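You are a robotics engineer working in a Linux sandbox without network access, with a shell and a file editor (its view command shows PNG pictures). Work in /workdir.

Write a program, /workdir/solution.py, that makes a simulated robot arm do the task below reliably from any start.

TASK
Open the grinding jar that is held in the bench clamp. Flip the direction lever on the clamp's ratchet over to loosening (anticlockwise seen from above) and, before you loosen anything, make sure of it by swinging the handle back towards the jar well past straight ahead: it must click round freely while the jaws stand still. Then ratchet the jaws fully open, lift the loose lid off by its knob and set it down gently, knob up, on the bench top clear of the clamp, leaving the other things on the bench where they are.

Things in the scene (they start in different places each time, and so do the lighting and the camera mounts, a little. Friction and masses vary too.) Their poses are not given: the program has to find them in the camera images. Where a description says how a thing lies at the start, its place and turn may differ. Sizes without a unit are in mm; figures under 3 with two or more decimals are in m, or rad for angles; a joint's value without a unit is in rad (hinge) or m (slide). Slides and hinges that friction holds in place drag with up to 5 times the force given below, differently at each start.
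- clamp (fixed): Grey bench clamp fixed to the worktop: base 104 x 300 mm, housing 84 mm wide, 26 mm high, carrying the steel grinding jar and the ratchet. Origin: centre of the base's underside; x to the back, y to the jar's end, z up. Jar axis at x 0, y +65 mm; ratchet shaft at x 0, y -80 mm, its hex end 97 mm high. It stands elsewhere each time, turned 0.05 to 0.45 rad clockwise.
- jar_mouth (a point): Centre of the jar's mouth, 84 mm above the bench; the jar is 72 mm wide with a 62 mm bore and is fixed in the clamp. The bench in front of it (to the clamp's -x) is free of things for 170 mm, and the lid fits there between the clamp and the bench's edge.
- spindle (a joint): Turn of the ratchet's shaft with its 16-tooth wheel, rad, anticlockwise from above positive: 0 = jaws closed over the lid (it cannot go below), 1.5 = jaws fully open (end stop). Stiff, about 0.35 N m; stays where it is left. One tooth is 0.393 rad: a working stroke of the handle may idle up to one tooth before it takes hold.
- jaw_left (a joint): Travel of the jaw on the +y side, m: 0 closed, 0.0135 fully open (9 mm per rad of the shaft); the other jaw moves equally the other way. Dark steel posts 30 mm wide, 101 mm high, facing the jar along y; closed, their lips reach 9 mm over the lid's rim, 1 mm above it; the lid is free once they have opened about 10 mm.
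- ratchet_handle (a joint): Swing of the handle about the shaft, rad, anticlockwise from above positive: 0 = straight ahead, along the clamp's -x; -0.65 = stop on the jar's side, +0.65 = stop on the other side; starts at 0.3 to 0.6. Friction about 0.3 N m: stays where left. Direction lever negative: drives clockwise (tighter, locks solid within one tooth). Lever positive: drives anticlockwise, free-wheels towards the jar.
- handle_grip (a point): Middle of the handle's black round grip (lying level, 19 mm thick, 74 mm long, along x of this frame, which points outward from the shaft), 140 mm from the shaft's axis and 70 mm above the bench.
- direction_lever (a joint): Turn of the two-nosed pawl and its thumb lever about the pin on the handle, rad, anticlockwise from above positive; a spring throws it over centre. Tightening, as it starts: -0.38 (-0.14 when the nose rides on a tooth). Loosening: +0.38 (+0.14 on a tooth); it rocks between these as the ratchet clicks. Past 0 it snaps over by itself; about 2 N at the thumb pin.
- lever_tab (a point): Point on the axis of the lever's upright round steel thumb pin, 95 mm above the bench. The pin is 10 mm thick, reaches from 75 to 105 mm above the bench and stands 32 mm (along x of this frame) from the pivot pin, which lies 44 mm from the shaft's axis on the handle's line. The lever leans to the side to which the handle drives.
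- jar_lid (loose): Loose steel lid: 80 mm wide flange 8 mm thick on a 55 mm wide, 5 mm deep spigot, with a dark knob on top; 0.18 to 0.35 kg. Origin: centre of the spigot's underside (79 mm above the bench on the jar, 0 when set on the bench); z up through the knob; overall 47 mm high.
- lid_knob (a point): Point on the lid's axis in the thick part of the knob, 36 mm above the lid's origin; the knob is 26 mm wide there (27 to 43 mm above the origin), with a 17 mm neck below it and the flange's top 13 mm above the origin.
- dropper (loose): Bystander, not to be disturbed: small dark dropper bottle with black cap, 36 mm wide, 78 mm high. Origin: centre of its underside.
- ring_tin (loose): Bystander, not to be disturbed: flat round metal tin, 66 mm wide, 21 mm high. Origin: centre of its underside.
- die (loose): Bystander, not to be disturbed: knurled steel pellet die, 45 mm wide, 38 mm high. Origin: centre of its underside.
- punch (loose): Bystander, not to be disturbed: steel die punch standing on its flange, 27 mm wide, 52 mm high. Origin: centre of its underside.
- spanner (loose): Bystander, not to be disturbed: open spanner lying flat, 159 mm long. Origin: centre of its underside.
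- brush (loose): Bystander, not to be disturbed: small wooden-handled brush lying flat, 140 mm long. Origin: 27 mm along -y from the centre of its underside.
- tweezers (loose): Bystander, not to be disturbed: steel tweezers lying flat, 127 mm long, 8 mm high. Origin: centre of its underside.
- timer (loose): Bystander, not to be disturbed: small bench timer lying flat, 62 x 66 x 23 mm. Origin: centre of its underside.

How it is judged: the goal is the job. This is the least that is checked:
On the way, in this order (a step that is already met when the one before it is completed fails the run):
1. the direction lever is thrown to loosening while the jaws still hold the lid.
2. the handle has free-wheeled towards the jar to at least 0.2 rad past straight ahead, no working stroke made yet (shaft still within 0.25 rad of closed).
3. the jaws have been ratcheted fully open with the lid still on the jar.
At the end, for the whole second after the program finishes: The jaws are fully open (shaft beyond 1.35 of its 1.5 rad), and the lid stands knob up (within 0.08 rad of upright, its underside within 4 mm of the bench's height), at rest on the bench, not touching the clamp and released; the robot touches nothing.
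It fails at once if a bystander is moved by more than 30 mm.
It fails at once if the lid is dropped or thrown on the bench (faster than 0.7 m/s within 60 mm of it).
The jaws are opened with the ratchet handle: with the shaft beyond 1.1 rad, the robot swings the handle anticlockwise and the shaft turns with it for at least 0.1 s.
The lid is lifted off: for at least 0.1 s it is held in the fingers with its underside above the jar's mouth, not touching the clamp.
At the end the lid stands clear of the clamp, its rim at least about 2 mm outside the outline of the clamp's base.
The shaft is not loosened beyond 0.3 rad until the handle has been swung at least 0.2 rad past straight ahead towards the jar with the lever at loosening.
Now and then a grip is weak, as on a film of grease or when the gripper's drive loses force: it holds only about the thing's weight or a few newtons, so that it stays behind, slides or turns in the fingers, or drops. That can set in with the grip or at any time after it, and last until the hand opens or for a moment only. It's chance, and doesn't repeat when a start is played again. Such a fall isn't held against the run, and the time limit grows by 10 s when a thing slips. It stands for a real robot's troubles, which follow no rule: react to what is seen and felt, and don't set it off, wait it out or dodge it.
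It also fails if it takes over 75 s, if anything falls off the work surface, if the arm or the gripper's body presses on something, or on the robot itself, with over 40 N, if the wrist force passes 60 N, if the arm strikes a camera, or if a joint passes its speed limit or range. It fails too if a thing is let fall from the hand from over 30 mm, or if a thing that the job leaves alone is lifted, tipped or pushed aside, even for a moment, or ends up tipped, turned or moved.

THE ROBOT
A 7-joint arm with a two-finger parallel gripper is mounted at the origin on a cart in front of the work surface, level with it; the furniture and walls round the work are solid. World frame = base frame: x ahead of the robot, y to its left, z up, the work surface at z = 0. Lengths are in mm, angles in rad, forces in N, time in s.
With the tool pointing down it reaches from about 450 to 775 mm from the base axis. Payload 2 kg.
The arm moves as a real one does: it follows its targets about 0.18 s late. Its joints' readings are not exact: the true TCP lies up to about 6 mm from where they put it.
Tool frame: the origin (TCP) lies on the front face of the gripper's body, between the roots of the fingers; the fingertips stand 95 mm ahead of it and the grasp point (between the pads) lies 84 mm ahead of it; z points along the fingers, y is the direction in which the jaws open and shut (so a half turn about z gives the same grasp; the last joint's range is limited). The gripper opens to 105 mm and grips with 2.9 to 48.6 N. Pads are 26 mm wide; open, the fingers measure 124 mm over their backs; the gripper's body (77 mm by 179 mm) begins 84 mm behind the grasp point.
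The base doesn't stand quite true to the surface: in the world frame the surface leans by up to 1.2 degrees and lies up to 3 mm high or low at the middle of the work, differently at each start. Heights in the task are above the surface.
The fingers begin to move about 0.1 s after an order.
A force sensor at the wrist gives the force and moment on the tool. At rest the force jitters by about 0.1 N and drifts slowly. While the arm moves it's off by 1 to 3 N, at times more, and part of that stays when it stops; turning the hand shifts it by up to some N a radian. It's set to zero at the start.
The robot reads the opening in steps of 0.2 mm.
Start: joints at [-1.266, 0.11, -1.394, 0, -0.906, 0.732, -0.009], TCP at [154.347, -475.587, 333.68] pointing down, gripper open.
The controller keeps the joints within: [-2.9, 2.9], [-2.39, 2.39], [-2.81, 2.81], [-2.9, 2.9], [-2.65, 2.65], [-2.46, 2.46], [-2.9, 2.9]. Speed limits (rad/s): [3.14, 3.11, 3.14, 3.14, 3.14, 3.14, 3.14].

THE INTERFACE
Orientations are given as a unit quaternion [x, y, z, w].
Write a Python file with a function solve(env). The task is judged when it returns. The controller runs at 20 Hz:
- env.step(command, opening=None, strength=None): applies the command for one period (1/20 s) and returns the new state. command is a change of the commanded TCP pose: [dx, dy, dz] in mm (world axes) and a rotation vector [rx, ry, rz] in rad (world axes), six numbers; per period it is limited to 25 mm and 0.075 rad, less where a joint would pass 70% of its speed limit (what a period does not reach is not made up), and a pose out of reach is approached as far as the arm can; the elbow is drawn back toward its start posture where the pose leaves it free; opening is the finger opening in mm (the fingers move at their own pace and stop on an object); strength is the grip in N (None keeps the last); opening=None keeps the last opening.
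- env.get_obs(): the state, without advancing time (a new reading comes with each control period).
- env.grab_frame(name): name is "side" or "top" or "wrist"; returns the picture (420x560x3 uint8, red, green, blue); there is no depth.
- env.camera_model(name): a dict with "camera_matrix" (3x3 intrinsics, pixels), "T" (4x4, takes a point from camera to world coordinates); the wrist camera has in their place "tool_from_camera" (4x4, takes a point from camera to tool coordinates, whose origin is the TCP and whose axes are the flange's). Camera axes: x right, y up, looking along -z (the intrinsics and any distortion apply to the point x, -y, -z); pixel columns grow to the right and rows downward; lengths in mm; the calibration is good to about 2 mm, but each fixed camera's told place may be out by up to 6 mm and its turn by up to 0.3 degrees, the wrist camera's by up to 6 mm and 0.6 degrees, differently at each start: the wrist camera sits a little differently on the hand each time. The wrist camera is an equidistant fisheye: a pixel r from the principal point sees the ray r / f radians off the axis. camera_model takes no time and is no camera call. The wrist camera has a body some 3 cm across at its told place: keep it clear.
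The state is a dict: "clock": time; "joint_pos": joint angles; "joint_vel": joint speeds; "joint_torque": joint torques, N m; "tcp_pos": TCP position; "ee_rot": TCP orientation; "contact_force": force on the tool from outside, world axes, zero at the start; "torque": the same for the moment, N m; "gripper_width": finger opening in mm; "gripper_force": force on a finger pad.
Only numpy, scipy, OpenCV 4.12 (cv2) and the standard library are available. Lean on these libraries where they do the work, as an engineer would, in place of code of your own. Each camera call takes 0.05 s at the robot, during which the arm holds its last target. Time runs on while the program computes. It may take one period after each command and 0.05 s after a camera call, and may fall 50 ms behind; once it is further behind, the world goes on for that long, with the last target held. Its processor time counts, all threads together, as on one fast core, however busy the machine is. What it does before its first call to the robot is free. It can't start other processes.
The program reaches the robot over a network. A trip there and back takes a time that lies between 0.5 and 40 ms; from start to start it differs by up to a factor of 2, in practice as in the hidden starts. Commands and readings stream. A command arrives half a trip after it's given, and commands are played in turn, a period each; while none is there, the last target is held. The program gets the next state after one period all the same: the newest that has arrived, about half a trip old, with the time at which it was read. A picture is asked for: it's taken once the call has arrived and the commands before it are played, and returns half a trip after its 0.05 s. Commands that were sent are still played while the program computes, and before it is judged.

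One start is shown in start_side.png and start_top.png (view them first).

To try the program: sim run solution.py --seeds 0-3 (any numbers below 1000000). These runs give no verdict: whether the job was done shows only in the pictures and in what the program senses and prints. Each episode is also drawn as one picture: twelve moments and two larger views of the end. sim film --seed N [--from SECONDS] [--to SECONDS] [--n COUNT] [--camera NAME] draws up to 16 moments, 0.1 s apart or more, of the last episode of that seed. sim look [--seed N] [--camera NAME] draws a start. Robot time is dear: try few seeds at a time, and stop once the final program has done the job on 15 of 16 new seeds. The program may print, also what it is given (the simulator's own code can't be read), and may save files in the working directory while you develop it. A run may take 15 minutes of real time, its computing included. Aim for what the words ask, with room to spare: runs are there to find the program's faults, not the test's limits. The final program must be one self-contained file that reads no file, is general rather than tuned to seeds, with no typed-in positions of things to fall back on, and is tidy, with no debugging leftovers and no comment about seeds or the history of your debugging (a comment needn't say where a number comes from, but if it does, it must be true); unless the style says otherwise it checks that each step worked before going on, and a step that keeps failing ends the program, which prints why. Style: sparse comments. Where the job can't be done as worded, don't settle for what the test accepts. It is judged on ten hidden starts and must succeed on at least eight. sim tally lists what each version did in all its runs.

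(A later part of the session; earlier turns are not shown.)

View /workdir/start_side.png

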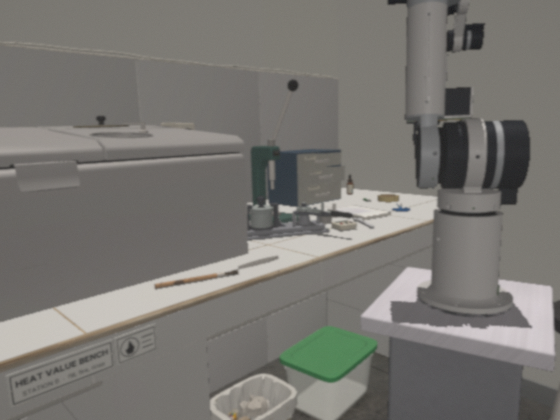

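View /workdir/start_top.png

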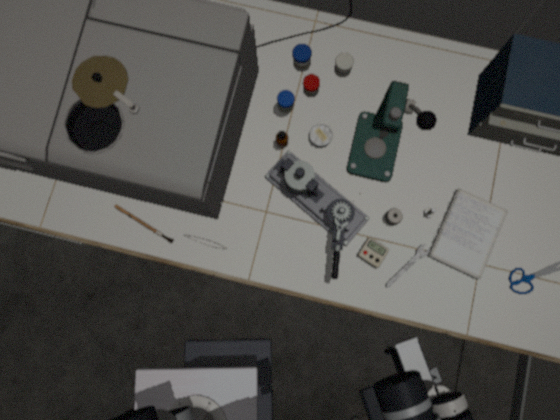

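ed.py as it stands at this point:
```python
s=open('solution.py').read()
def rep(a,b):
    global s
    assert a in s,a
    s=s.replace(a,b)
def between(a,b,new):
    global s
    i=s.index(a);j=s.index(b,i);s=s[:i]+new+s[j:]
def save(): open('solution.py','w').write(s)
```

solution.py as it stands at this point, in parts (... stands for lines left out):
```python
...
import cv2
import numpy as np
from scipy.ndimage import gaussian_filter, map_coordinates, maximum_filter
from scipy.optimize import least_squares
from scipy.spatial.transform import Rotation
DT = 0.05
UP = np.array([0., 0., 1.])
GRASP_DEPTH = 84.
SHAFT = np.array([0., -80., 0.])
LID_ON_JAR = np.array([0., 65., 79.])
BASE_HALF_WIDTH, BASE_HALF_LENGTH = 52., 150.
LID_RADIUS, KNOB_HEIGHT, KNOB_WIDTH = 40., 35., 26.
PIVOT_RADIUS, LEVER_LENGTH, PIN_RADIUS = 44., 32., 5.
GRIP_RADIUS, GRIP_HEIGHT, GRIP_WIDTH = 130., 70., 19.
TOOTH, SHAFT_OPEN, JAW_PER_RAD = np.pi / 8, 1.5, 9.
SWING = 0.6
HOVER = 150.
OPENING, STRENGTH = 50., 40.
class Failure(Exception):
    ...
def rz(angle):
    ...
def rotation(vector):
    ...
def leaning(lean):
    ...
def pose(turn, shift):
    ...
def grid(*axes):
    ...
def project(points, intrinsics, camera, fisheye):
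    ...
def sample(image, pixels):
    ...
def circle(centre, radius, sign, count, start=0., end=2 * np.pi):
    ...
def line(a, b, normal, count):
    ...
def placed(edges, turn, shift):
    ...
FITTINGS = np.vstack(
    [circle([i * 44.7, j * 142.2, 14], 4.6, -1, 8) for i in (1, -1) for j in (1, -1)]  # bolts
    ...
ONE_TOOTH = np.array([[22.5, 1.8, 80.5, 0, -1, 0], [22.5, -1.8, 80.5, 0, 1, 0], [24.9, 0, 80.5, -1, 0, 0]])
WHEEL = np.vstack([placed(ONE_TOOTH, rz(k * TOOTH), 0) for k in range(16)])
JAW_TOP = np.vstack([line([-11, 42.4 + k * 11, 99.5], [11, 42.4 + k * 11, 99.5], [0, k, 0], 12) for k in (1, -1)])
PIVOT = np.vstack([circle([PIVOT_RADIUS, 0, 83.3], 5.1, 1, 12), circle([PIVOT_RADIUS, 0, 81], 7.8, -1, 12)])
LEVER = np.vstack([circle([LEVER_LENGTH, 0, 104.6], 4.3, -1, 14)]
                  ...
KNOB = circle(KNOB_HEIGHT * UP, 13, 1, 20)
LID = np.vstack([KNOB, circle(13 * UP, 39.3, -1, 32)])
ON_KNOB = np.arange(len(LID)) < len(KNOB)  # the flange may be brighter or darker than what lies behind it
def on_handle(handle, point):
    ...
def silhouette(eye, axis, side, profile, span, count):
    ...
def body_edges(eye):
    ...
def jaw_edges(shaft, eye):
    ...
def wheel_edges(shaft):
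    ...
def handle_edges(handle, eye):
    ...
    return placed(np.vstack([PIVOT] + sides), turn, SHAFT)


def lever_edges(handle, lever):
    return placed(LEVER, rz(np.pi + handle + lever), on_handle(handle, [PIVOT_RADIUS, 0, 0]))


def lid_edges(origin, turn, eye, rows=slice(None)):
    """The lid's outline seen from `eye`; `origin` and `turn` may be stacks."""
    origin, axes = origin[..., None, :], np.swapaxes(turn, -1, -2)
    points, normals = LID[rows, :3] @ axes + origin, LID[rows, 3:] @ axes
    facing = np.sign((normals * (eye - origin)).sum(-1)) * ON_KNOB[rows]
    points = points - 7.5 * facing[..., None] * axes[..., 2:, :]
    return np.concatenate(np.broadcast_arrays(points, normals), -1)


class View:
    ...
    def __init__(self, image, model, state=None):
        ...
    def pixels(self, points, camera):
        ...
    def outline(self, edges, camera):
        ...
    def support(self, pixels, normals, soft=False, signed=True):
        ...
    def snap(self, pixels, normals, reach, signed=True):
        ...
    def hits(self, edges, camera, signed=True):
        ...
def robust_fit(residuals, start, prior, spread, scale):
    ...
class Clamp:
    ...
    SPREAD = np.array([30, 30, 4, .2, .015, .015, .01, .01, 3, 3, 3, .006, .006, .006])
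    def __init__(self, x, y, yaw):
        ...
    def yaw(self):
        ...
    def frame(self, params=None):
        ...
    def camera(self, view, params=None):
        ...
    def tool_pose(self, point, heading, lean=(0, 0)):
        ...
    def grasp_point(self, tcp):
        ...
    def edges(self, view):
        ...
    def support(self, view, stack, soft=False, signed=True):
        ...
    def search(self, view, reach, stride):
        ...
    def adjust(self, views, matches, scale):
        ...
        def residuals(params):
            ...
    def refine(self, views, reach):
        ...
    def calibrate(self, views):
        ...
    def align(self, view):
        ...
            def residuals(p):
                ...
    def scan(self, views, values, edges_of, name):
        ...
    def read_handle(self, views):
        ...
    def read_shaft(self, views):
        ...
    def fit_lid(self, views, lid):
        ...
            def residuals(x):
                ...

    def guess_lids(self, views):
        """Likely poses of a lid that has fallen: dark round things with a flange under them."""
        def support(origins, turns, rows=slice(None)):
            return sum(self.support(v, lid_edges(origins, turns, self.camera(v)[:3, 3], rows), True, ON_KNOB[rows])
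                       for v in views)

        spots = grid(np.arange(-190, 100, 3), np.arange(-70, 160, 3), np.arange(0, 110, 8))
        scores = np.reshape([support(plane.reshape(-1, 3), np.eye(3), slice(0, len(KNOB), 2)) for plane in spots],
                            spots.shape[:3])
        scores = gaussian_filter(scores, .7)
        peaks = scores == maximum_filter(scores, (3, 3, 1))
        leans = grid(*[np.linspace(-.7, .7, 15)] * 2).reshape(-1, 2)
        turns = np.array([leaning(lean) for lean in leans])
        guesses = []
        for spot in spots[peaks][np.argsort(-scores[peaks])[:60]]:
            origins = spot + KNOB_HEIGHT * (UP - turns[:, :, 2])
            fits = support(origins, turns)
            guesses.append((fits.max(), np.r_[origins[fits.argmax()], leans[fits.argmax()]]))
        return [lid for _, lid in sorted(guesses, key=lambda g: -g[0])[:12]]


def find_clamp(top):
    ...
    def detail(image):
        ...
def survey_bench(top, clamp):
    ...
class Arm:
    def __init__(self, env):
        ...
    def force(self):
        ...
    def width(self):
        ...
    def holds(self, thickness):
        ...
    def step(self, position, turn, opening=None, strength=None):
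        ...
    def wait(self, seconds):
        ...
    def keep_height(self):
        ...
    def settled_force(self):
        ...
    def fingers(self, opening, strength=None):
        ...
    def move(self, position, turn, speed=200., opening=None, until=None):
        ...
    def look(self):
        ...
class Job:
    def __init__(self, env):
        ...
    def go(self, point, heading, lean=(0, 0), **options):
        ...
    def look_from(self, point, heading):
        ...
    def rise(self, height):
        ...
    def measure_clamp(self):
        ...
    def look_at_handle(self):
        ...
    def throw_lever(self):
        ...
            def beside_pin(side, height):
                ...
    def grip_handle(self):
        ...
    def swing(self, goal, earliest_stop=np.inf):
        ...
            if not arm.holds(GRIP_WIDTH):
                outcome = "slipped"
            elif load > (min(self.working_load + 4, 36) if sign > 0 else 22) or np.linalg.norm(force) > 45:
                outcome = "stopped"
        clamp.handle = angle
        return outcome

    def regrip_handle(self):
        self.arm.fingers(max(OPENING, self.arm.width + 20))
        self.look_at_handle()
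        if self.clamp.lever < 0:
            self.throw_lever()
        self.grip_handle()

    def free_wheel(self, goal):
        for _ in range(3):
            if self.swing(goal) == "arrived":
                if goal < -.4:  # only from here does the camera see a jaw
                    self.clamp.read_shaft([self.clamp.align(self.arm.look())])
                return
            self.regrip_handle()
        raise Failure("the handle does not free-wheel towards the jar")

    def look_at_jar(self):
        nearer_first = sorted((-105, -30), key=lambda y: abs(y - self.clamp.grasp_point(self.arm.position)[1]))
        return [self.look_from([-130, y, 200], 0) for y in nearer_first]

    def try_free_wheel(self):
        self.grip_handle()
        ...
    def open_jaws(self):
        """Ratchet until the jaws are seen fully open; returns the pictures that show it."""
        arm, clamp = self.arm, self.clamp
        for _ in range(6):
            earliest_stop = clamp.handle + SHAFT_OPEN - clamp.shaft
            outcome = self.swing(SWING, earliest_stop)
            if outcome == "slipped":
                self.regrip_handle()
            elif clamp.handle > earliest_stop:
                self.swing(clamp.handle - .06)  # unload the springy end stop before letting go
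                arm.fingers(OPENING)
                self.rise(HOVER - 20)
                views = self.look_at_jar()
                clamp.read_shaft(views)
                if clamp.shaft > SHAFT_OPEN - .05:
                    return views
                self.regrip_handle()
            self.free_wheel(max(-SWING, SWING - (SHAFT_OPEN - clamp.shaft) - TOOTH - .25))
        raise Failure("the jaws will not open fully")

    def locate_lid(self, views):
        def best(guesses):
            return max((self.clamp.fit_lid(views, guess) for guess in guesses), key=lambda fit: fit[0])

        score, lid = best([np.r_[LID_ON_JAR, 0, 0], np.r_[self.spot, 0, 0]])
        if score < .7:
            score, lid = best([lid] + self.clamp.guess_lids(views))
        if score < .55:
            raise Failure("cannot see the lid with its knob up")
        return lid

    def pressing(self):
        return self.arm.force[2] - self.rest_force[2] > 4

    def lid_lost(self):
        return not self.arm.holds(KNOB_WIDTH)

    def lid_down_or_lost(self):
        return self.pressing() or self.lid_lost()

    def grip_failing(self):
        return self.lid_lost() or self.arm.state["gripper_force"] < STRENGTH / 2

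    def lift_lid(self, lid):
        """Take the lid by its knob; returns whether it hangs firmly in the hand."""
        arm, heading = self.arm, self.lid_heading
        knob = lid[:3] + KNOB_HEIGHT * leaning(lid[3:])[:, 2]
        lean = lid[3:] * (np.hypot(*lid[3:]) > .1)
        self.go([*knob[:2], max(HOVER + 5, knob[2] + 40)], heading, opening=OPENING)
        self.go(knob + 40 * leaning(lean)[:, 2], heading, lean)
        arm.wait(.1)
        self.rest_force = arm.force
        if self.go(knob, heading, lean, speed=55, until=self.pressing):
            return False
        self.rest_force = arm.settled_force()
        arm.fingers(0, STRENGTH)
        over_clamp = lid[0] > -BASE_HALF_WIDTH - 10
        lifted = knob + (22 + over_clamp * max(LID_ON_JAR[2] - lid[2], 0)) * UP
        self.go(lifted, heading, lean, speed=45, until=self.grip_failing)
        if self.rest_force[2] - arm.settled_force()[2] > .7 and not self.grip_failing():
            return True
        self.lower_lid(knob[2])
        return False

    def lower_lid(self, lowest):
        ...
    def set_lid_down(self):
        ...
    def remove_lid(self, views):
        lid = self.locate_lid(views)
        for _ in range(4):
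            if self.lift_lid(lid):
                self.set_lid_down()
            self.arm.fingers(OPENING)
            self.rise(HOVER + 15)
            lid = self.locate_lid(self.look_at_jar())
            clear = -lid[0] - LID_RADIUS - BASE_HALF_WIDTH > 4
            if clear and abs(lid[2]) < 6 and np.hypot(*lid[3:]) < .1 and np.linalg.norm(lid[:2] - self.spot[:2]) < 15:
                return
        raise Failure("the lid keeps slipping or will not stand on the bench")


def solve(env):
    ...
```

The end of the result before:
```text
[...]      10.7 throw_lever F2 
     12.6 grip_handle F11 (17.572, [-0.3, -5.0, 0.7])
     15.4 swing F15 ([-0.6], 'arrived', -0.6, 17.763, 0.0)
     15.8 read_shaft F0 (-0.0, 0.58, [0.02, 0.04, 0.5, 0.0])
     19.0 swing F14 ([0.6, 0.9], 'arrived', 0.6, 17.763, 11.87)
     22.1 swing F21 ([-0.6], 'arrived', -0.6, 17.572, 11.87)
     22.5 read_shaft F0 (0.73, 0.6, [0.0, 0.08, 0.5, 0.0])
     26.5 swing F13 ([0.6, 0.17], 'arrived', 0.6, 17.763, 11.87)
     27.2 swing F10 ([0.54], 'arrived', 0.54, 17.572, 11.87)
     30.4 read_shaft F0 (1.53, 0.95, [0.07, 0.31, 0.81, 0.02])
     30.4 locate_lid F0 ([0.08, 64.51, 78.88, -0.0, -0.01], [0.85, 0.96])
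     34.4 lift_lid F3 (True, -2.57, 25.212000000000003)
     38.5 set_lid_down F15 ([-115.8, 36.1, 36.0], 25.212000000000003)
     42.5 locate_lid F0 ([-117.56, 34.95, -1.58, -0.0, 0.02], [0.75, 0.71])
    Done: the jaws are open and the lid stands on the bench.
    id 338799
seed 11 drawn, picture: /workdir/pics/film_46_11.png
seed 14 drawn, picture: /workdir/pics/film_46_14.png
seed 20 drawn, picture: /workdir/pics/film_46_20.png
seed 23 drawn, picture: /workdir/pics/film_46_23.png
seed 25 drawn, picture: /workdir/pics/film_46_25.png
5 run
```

```bash
cd /workdir; cat > fault.py <<'E'

_st=_Env.step
def _step(s,c,o=None,st=None):
    if getattr(s,'weak_at',None) is not None and s.t>=s.weak_at:
        s.weak_at=None; st=2.9; print('  ** weak at',round(s.t,2))
    elif o is not None and o>30: st=40
    return _st(s,c,o,st)
_Env.step=_step
def _arm(name,nth,delay):
    f=getattr(Job,name); n=[0]
    def g(self,*a,**k):
        n[0]+=1
        if n[0]==nth: _E[0].weak_at=_E[0].t+delay
        return f(self,*a,**k)
    setattr(Job,name,g)
E
mk(){ cat solution.py hook.py fault.py > f.py; echo "$2" >> f.py; sim run f.py --seeds $1 | grep -v -e calib -e throw; }
mk 23 "_arm('swing',2,1.2);_arm('set_lid_down',1,0.25)"; mk 25 "_arm('swing',1,1.0);_arm('set_lid_down',1,0.45)"; mk 3 "_arm('set_lid_down',1,0.7)"
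```

```text
seed 23: ran (51.38 s, 0.84 s of it while the program computed)
  peaks (forces smoothed over 0.04 s; joint_speed as a share of its limit): {'wrist_N': 14.43, 'joint_speed': 0.48}
  printed:
     10.7 look_at_handle F4 [0.52, 0.32]
     12.6 grip_handle F10 (17.572, [0.3, -1.9, 0.1])
     15.6 swing F15 ([-0.6], 'arrived', -0.6, 17.572, 0.0)
     16.0 read_shaft F0 (-0.01, 0.56, [0.06, 0.04, 0.5, 0.0])
      ** weak at 17.23
     17.8 swing F10 ([0.6, 0.91], 'slipped', -0.013, 49.278000000000006, 6.71)
     19.7 look_at_handle F2 [-0.03, 0.36]
     21.6 grip_handle F2 (17.572, [-1.8, -1.0, -1.1])
     23.5 swing F9 ([-0.6], 'arrived', -0.6, 17.572, 6.71)
     23.9 read_shaft F0 (0.12, 0.55, [0.04, 0.02, 0.5, 0.02])
     27.1 swing F12 ([0.6, 0.78], 'arrived', 0.6, 17.572, 9.26)
     30.2 swing F13 ([-0.6], 'arrived', -0.6, 17.572, 9.26)
     30.6 read_shaft F0 (1.16, 0.56, [0.02, 0.0, 0.5, 0.0])
     34.2 swing F14 ([0.6, -0.26], 'stopped', 0.328, 17.763, 9.26)
     34.9 swing F15 ([0.27], 'arrived', 0.268, 17.572, 9.26)
     38.0 read_shaft F0 (1.5, 0.98, [0.0, 0.17, 0.85, 0.02])
     38.0 locate_lid F0 ([-0.11, 64.31, 79.08, 0.0, 0.0], [0.83, 0.96])
     41.9 lift_lid F6 (True, -3.3, 25.212000000000003)
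      ** weak at 42.17
     46.0 set_lid_down F6 ([-111.0, 17.9, 35.7], 25.785000000000004)
     49.9 locate_lid F0 ([-111.95, 17.64, -2.22, 0.01, -0.01], [0.75, 0.77])
    Done: the jaws are open and the lid stands on the bench.
    id 308890
seed 23 drawn, picture: /workdir/pics/film_47_23.png
1 run
seed 25: ran (48.43 s, 0.75 s of it while the program computed)
  peaks (forces smoothed over 0.04 s; joint_speed as a share of its limit): {'wrist_N': 17.49, 'joint_speed': 0.48}
  printed:
     10.7 look_at_handle F2 [0.44, 0.3]
     12.6 grip_handle F11 (17.572, [-0.3, -5.0, 0.7])
      ** weak at 13.63
     14.0 swing F11 ([-0.6], 'slipped', 0.004, 52.907000000000004, 0.0)
     16.0 look_at_handle F1 [0.06, 0.28]
     17.9 grip_handle F11 (17.572, [0.0, -5.4, 0.1])
     19.9 swing F11 ([-0.6], 'arrived', -0.6, 17.572, 0.0)
     20.3 read_shaft F0 (-0.0, 0.58, [0.02, 0.04, 0.5, 0.0])
     23.5 swing F13 ([0.6, 0.9], 'arrived', 0.6, 17.763, 12.1)
     26.6 swing F19 ([-0.6], 'arrived', -0.6, 17.572, 12.1)
     27.0 read_shaft F0 (0.73, 0.6, [0.0, 0.08, 0.5, 0.0])
     31.0 swing F12 ([0.6, 0.17], 'arrived', 0.6, 17.763, 12.1)
     31.7 swing F9 ([0.54], 'arrived', 0.54, 17.572, 12.1)
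     34.9 read_shaft F0 (1.52, 0.95, [0.04, 0.28, 0.82, 0.02])
     34.9 locate_lid F0 ([0.06, 64.87, 78.29, 0.0, -0.01], [0.85, 0.96])
     38.9 lift_lid F4 (True, -2.86, 25.212000000000003)
      ** weak at 39.38
     43.0 set_lid_down F6 ([-115.8, 36.1, 36.1], 25.785000000000004)
     47.0 locate_lid F0 ([-116.54, 35.24, -2.0, 0.0, 0.01], [0.73, 0.71])
    Done: the jaws are open and the lid stands on the bench.
    id 338799
seed 25 drawn, picture: /workdir/pics/film_48_25.png
1 run
seed 3: ran (44.15 s, 0.82 s of it while the program computed)
  peaks (forces smoothed over 0.04 s; joint_speed as a share of its limit): {'wrist_N': 16.74, 'joint_speed': 0.47}
  printed:
     10.8 look_at_handle F2 [0.53, 0.36]
     12.7 grip_handle F7 (17.572, [2.9, -0.9, 0.7])
     15.6 swing F13 ([-0.6], 'arrived', -0.6, 17.572, 0.0)
     16.0 read_shaft F0 (-0.02, 0.55, [0.0, 0.0, 0.5, 0.0])
     19.2 swing F18 ([0.6, 0.92], 'arrived', 0.6, 17.572, 9.42)
     22.3 swing F10 ([-0.6], 'arrived', -0.6, 17.572, 9.42)
     22.7 read_shaft F0 (0.76, 0.56, [0.0, 0.0, 0.5, 0.0])
     26.7 swing F16 ([0.6, 0.14], 'arrived', 0.6, 17.572, 9.42)
     27.4 swing F11 ([0.54], 'arrived', 0.54, 17.572, 9.42)
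     30.7 read_shaft F0 (1.49, 0.98, [0.01, 0.16, 0.93, 0.0])
     30.7 locate_lid F0 ([0.31, 64.92, 78.51, 0.01, -0.0], [0.92, 0.94])
     34.7 lift_lid F5 (True, -3.17, 25.212000000000003)
      ** weak at 35.36
     38.7 set_lid_down F7 ([-108.1, 24.7, 35.2], 25.785000000000004)
     42.7 locate_lid F0 ([-107.73, 22.11, 2.05, 0.01, -0.0], [0.85, 0.71])
    Done: the jaws are open and the lid stands on the bench.
    id 308946
seed 3 drawn, picture: /workdir/pics/film_49_3.png
1 run
```

```bash
cd /workdir; python3 - <<'E'
from ed import *
between('''            if outcome == "slipped":
                self.regrip''',"                views = self.look_at_jar()",'''            if outcome != "arrived" or clamp.handle > earliest_stop:
                if outcome != "slipped":
                    self.swing(clamp.handle - .06)  # unload the springy end stop before letting go
                self.release_handle()
''')
rep('''    def regrip_handle(self):
        self.arm.fingers(max(OPENING, self.arm.width + 20))
''','''    def release_handle(self):
        self.arm.fingers(np.clip(self.arm.width + 15, OPENING, 100))
        self.rise(HOVER - 20)

    def regrip_handle(self):
''')
rep('''                return
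            self.regrip_handle()''','''                return
            self.release_handle()
            self.regrip_handle()''')
save()
E
cat > fault2.py <<'E'

_st=_Env.step
def _step(s,c,o=None,st=None):
    w=getattr(s,'weak_at',None)
    if w is not None and s.t>=w:
        o=28
        if s.t>w+.15: o=0; s.weak_at=None; print('  ** dropped',round(s.t,2))
    return _st(s,c,o,st)
_Env.step=_step
E
sed -n '/^def _arm/,$p' fault.py >> fault2.py
mk(){ cat solution.py hook.py fault2.py > f.py; echo "$2" >> f.py; sim run f.py --seeds $1 | grep -v -e calib -e throw -e swing -e read_sh -e handle; }
mk 23 "_arm('set_lid_down',1,0.3)"; mk 25 "_arm('set_lid_down',1,0.5)"; mk 3 "_arm('set_lid_down',1,0.85)"
```

```text
seed 23: ran (41.27 s, 1.76 s of it while the program computed)
  peaks (forces smoothed over 0.04 s; joint_speed as a share of its limit): {'wrist_N': 15.05, 'joint_speed': 0.48}
  printed:
     30.6 locate_lid F0 ([-0.1, 64.64, 78.82, 0.0, 0.0], [0.85, 0.96])
     34.5 lift_lid F5 (True, -3.28, 25.212000000000003)
      ** dropped 34.99
     35.2 set_lid_down F5 ([-98.0, 23.4, 136.0], 14.516000000000002)
     38.9 guess_lids F0 
    Stopped: cannot see the lid with its knob up.
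    id 308890
seed 23 drawn, picture: /workdir/pics/film_50_23.png
1 run
seed 25: ran (44.89 s, 1.72 s of it while the program computed)
  peaks (forces smoothed over 0.04 s; joint_speed as a share of its limit): {'wrist_N': 29.32, 'joint_speed': 0.52}
  printed:
     30.4 locate_lid F0 ([0.05, 64.59, 78.7, -0.0, -0.01], [0.85, 0.96])
     34.5 lift_lid F3 (True, -2.56, 25.212000000000003)
      ** dropped 35.19
     35.6 set_lid_down F3 ([-116.1, 36.0, 140.2], 0.382)
     39.4 guess_lids F0 
     39.4 locate_lid F0 ([-100.21, 30.65, 5.74, -0.51, -0.35], [0.63, 0.54])
     42.6 lift_lid F28 (False, 6.0, 50.042)
    Stopped: the hand ran into something.
    id 338799
seed 25 drawn, picture: /workdir/pics/film_51_25.png
1 run
seed 3: ran (42.23 s, 1.6 s of it while the program computed)
  peaks (forces smoothed over 0.04 s; joint_speed as a share of its limit): {'wrist_N': 16.44, 'joint_speed': 0.47}
  printed:
     30.7 locate_lid F0 ([0.24, 64.89, 78.66, 0.0, 0.0], [0.92, 0.94])
     34.6 lift_lid F5 (True, -3.1, 25.212000000000003)
      ** dropped 35.69
     36.1 set_lid_down F4 ([-107.9, 25.6, 117.6], 0.382)
     40.0 guess_lids F0 
    Stopped: cannot see the lid with its knob up.
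    id 308946
seed 3 drawn, picture: /workdir/pics/film_52_3.png
1 run
```

```bash
cd /workdir; cat > last.py <<'E'
import pickle,cv2,sys,numpy as np
cv2.imwrite('pics/b.png',np.vstack([np.hstack([cv2.resize(f[1][:260,:420],None,fx=1.8,fy=1.8) for f in pickle.load(open(f'd/r{k}.pkl','rb'))['fr'][-2:]]) for k in sys.argv[1:]])[...,::-1])
E
python3 last.py 308890 338799 308946; for k in 308890 338799 308946; do cp d/r$k.pkl d/rdrop$k.pkl; done; sim film --seed 25 --from 35 --to 44 --n 16 --camera wrist; cp $(ls -t pics/film* | head -1) pics/c.png
```

View /workdir/pics/b.png

View /workdir/pics/c.png

```text
picture: /workdir/pics/part_0_25.png
```

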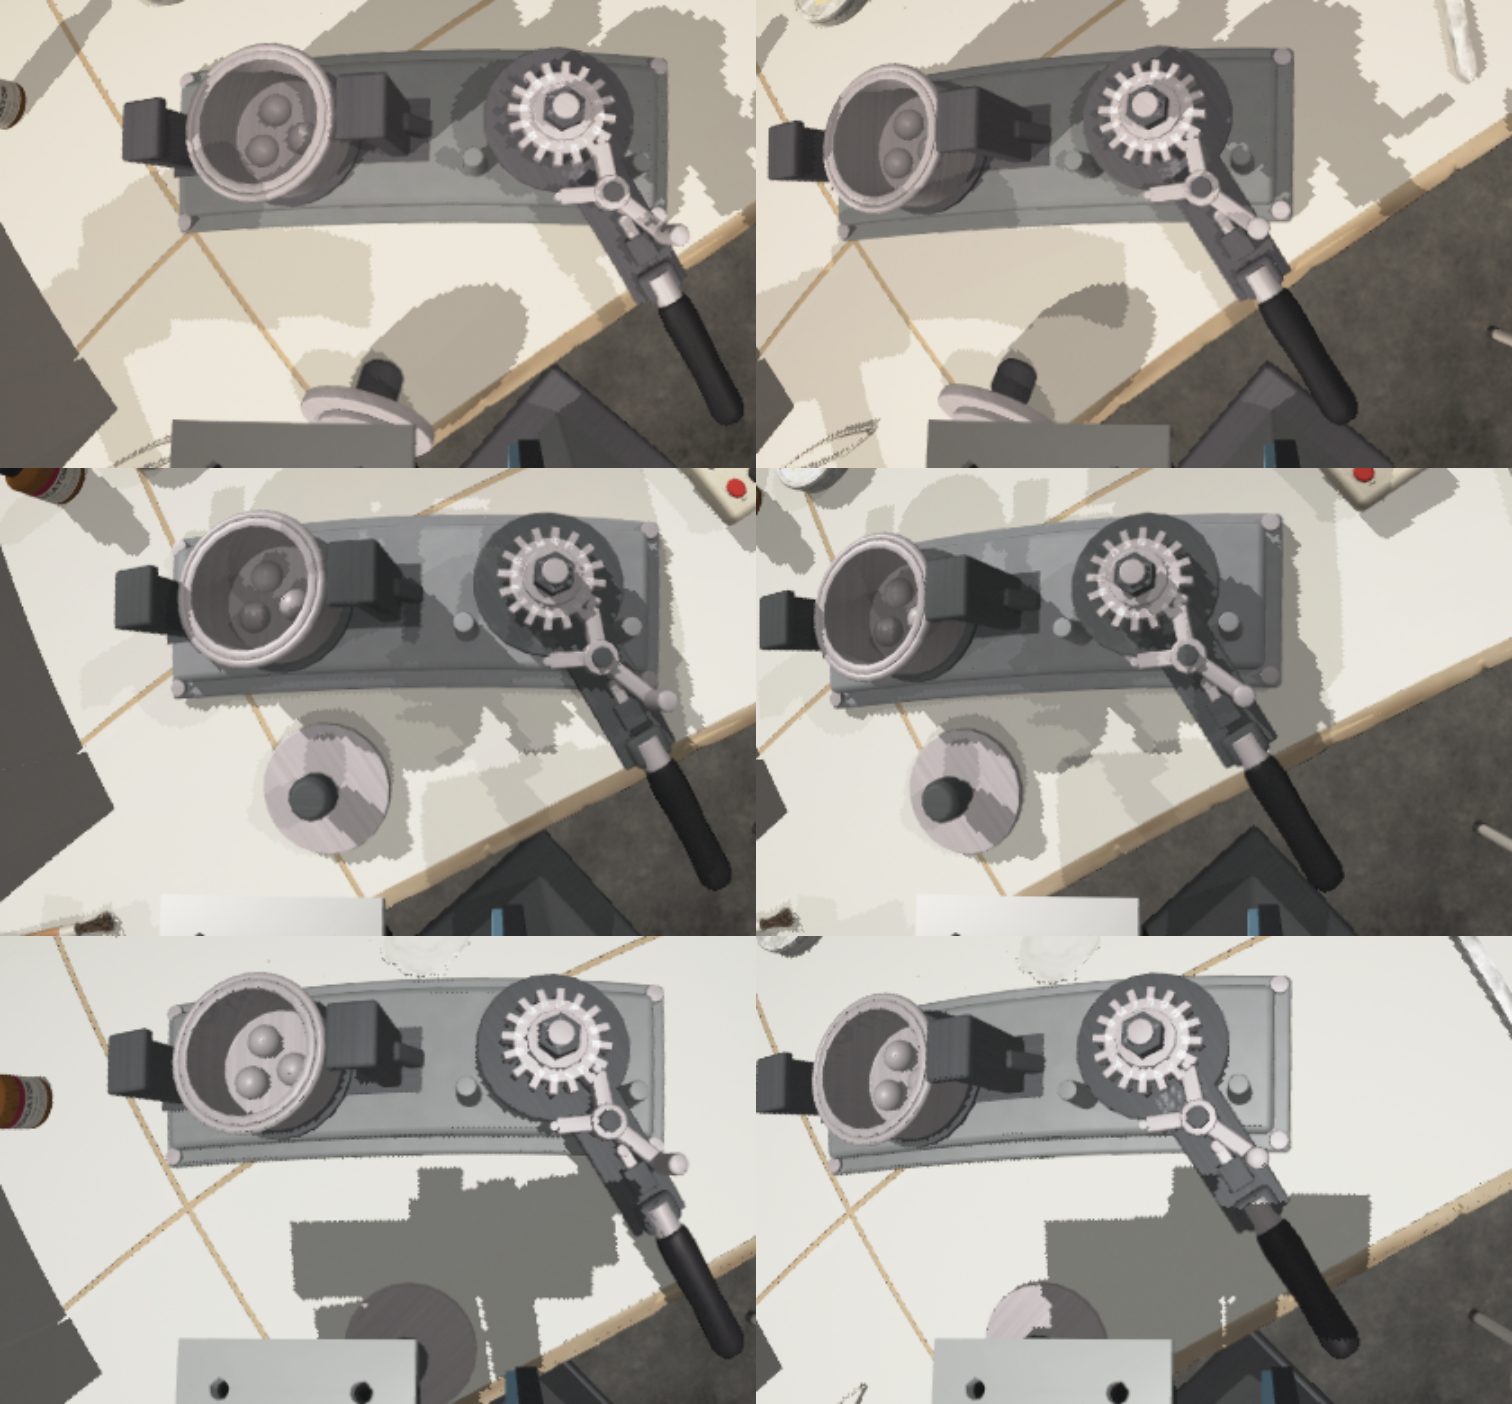

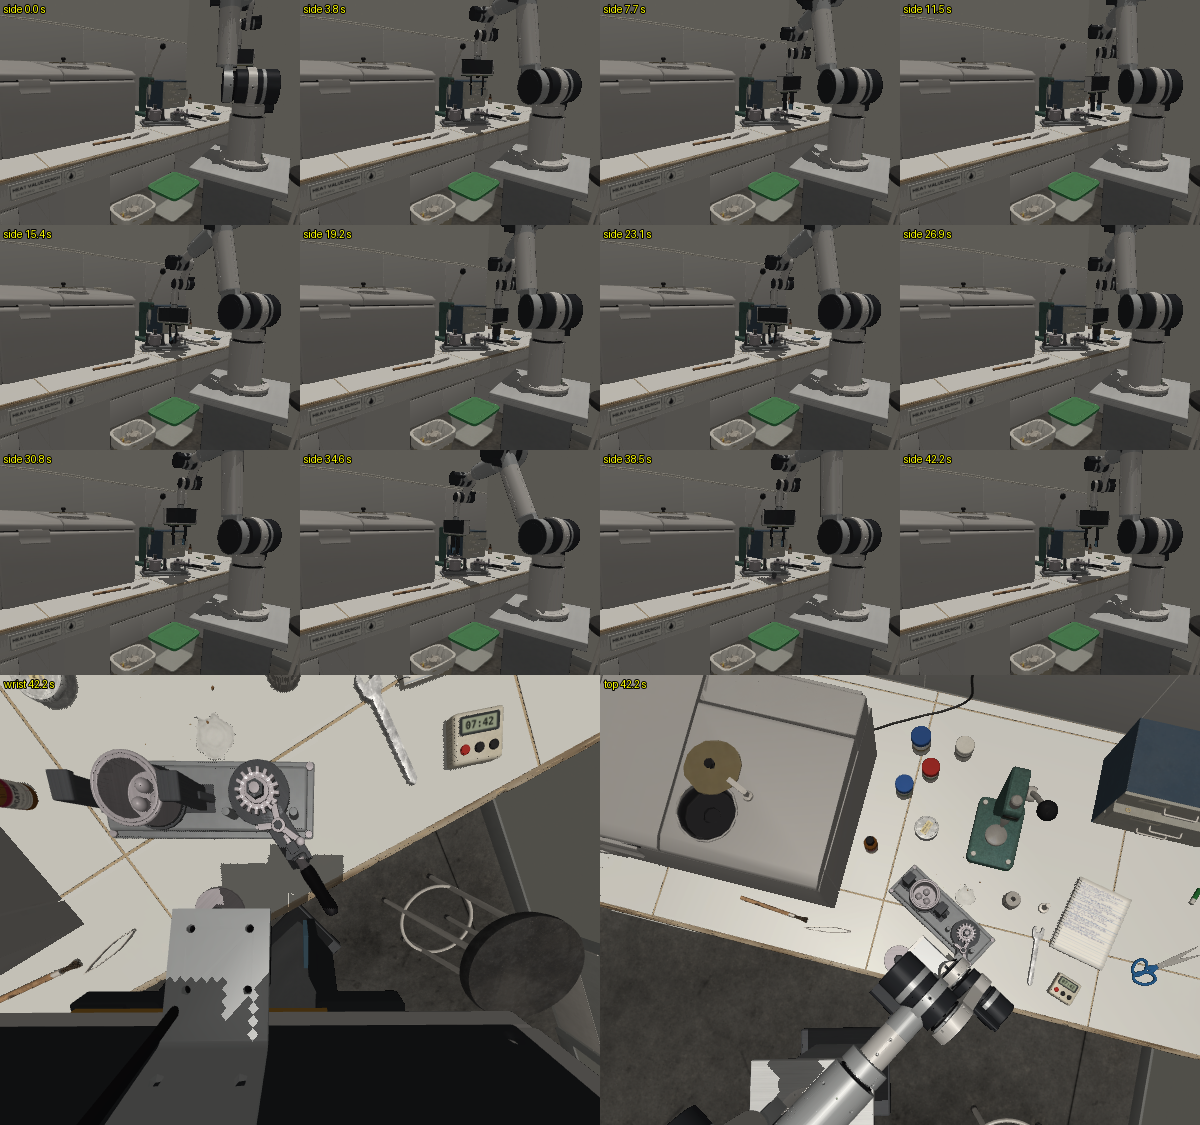

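```bash
cd /workdir; python3 - <<'E'
from ed import *
rep('''"""Likely poses of a lid that has fallen: dark round things with a flange under them."""''','''"""Likely poses of a fallen lid: flat on the bench, or leaning under anything that looks like the knob."""''')
rep('''        spots = grid(np.arange(-190, 100, 3), np.arange(-70, 160, 3), np.arange(0, 110, 8))
''','''        spots = grid(np.arange(-250, 130, 2.5), np.arange(-100, 200, 2.5), [0])[:, :, 0]
        scores = np.array([support(row, np.eye(3)) for row in spots])
        peaks = scores == maximum_filter(scores, 3)
        flat = [np.r_[spot, 0, 0] for spot in spots[peaks][np.argsort(-scores[peaks])[:4]]]

        spots = grid(np.arange(-120, 100, 3), np.arange(-50, 160, 3), np.arange(0, 110, 8))
''')
rep("        return [lid for _, lid in sorted","        return flat + [lid for _, lid in sorted")
rep('''def lid_edges(''','''def gap_to_clamp(lid):
    return np.linalg.norm(np.maximum(abs(lid[:2]) - [BASE_HALF_WIDTH, BASE_HALF_LENGTH], 0)) - LID_RADIUS


def stands_on_bench(lid):
    return abs(lid[2]) < 7 and np.hypot(*lid[3:]) < .12


def lid_edges(''')
between("    def locate_lid","    def pressing",'''    def locate_lid(self, views):
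        def best(guesses):
            fits = [self.clamp.fit_lid(views, guess) for guess in guesses]
            supported = [fit for fit in fits if stands_on_bench(fit[1]) or gap_to_clamp(fit[1]) < 0]
            return max(supported, key=lambda fit: fit[0] - .15 * np.hypot(*fit[1][3:]), default=(0, None))

        expected = [np.r_[LID_ON_JAR, 0, 0], np.r_[self.spot, 0, 0]]
        for distance in (None, 190, 85):
            if distance:
                views = self.look_at_jar(distance)
            score, lid = best(expected)
            if score < .7:
                score, lid = best(expected + self.clamp.guess_lids(views))
            if score > .55:
                return lid
        raise Failure("cannot see the lid with its knob up")

''')
rep("def look_at_jar(self):","def look_at_jar(self, distance=130):");rep("[-130, y, 200]","[-distance, y, 200]")
rep("        lean = lid[3:] * (np.hypot(*lid[3:]) > .1)\n","        lean = np.clip(lid[3:], -.2, .2) * (np.hypot(*lid[3:]) > .1)\n")
between("            clear = -lid[0]","                return\n        raise Failure(\"the lid keeps","            if stands_on_bench(lid) and gap_to_clamp(lid) > 5:\n")
save()
E
cat > t3.py <<'E'
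from solution import *
import pickle,sys,time
np.set_printoptions(suppress=True,linewidth=200,precision=2)
for k in sys.argv[1:]:
    d=pickle.load(open(f'd/r{k}.pkl','rb'));c=Clamp(0,0,0);c.params=d['p']
    W=[c.align(View(f[1],d['m']['wrist'],f[2])) for f in d['fr'][-2:]];t=time.process_time()
    print(k,*[(round(float(a),2),b) for a,b in sorted([c.fit_lid(W,g) for g in c.guess_lids(W)],key=lambda f:-f[0])[:4]],time.process_time()-t,sep='\n   ')
E
OMP_NUM_THREADS=1 python3 t3.py drop308890 drop338799 drop308946 302086
mk(){ cat solution.py hook.py fault2.py > f.py; echo "$2" >> f.py; sim run f.py --seeds $1 | grep -v -e calib -e throw -e swing -e read_sh -e handle; }
mk 14 "_arm('set_lid_down',1,0.2)"; mk 3 "_arm('set_lid_down',1,0.85)"
```

```text
drop308890
   (0.48, array([-4.2 , 82.21, 68.75,  0.49,  0.68]))
   (0.47, array([20.63, 13.24, 29.75,  0.56, -0.77]))
   (0.46, array([23.07, 14.45,  9.92,  0.5 , -0.74]))
   (0.45, array([-1.85, 84.4 , 62.67,  0.47,  0.74]))
   1.297162777
drop338799
   (0.79, array([-111.69,   47.33,   -1.39,   -0.  ,    0.01]))
   (0.79, array([-111.21,   47.58,   -1.58,   -0.  ,   -0.  ]))
   (0.57, array([-102.02,   35.86,    1.61,   -0.37,   -0.29]))
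   (0.55, array([-97.72,  37.14,   7.66,  -0.25,  -0.43]))
   1.277461835
drop308946
   (0.51, array([10.04, 74.65, 52.34,  0.26,  0.42]))
   (0.47, array([-26.15,  -4.56,  60.34,   0.21,   0.49]))
   (0.46, array([ 6.05, 82.02, 48.01,  0.29,  0.66]))
   (0.46, array([  8.97, -77.86,   3.52,  -0.03,  -0.01]))
   1.2688997449999997
302086
   (0.68, array([-116.93,   36.93,   -0.56,    0.06,   -0.01]))
   (0.67, array([-116.61,   35.89,   -1.87,    0.01,   -0.02]))
   (0.57, array([-97.71,  34.16,   9.42,   0.04,  -0.63]))
   (0.55, array([-101.25,   38.25,    1.65,    0.07,   -0.52]))
   1.2483227600000006
seed 14: ran (54.97 s, 2.12 s of it while the program computed)
  peaks (forces smoothed over 0.04 s; joint_speed as a share of its limit): {'wrist_N': 13.81, 'joint_speed': 0.51}
  printed:
     30.7 locate_lid F0 ([-0.15, 64.6, 79.28, 0.01, -0.0], [0.88, 0.94])
     35.0 lift_lid F4 (True, -2.16, 25.212000000000003)
      ** dropped 35.45
     35.7 set_lid_down F3 ([-93.9, 30.1, 136.3], 14.707)
     39.8 guess_lids F0 
     39.8 locate_lid F0 ([-17.9, 58.86, 86.47, -0.03, 0.19], [0.9, 0.81])
     45.6 lift_lid F3 (True, -1.89, 25.403000000000002)
     49.2 set_lid_down F12 ([-108.2, 25.0, 40.6], 25.403000000000002)
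     53.5 locate_lid F0 ([-105.72, 24.36, 2.48, 0.0, -0.0], [0.87, 0.83])
    Done: the jaws are open and the lid stands on the bench.
    id 298896
seed 14 drawn, picture: /workdir/pics/film_53_14.png
1 run
seed 3: ran (45.84 s, 3.2 s of it while the program computed)
  peaks (forces smoothed over 0.04 s; joint_speed as a share of its limit): {'wrist_N': 16.3, 'joint_speed': 0.47}
  printed:
     30.8 locate_lid F0 ([0.2, 64.8, 78.76, 0.01, 0.0], [0.92, 0.92])
     34.7 lift_lid F5 (True, -3.1, 25.212000000000003)
      ** dropped 35.79
     36.2 set_lid_down F4 ([-107.9, 25.6, 117.6], 0.382)
     40.1 guess_lids F0 
     43.3 guess_lids F0 
     43.3 locate_lid F2 ([-165.47, -1.2, -0.68, 0.0, -0.01], [0.17, 0.06])
    Done: the jaws are open and the lid stands on the bench.
    id 308946
seed 3 drawn, picture: /workdir/pics/film_54_3.png
1 run
```

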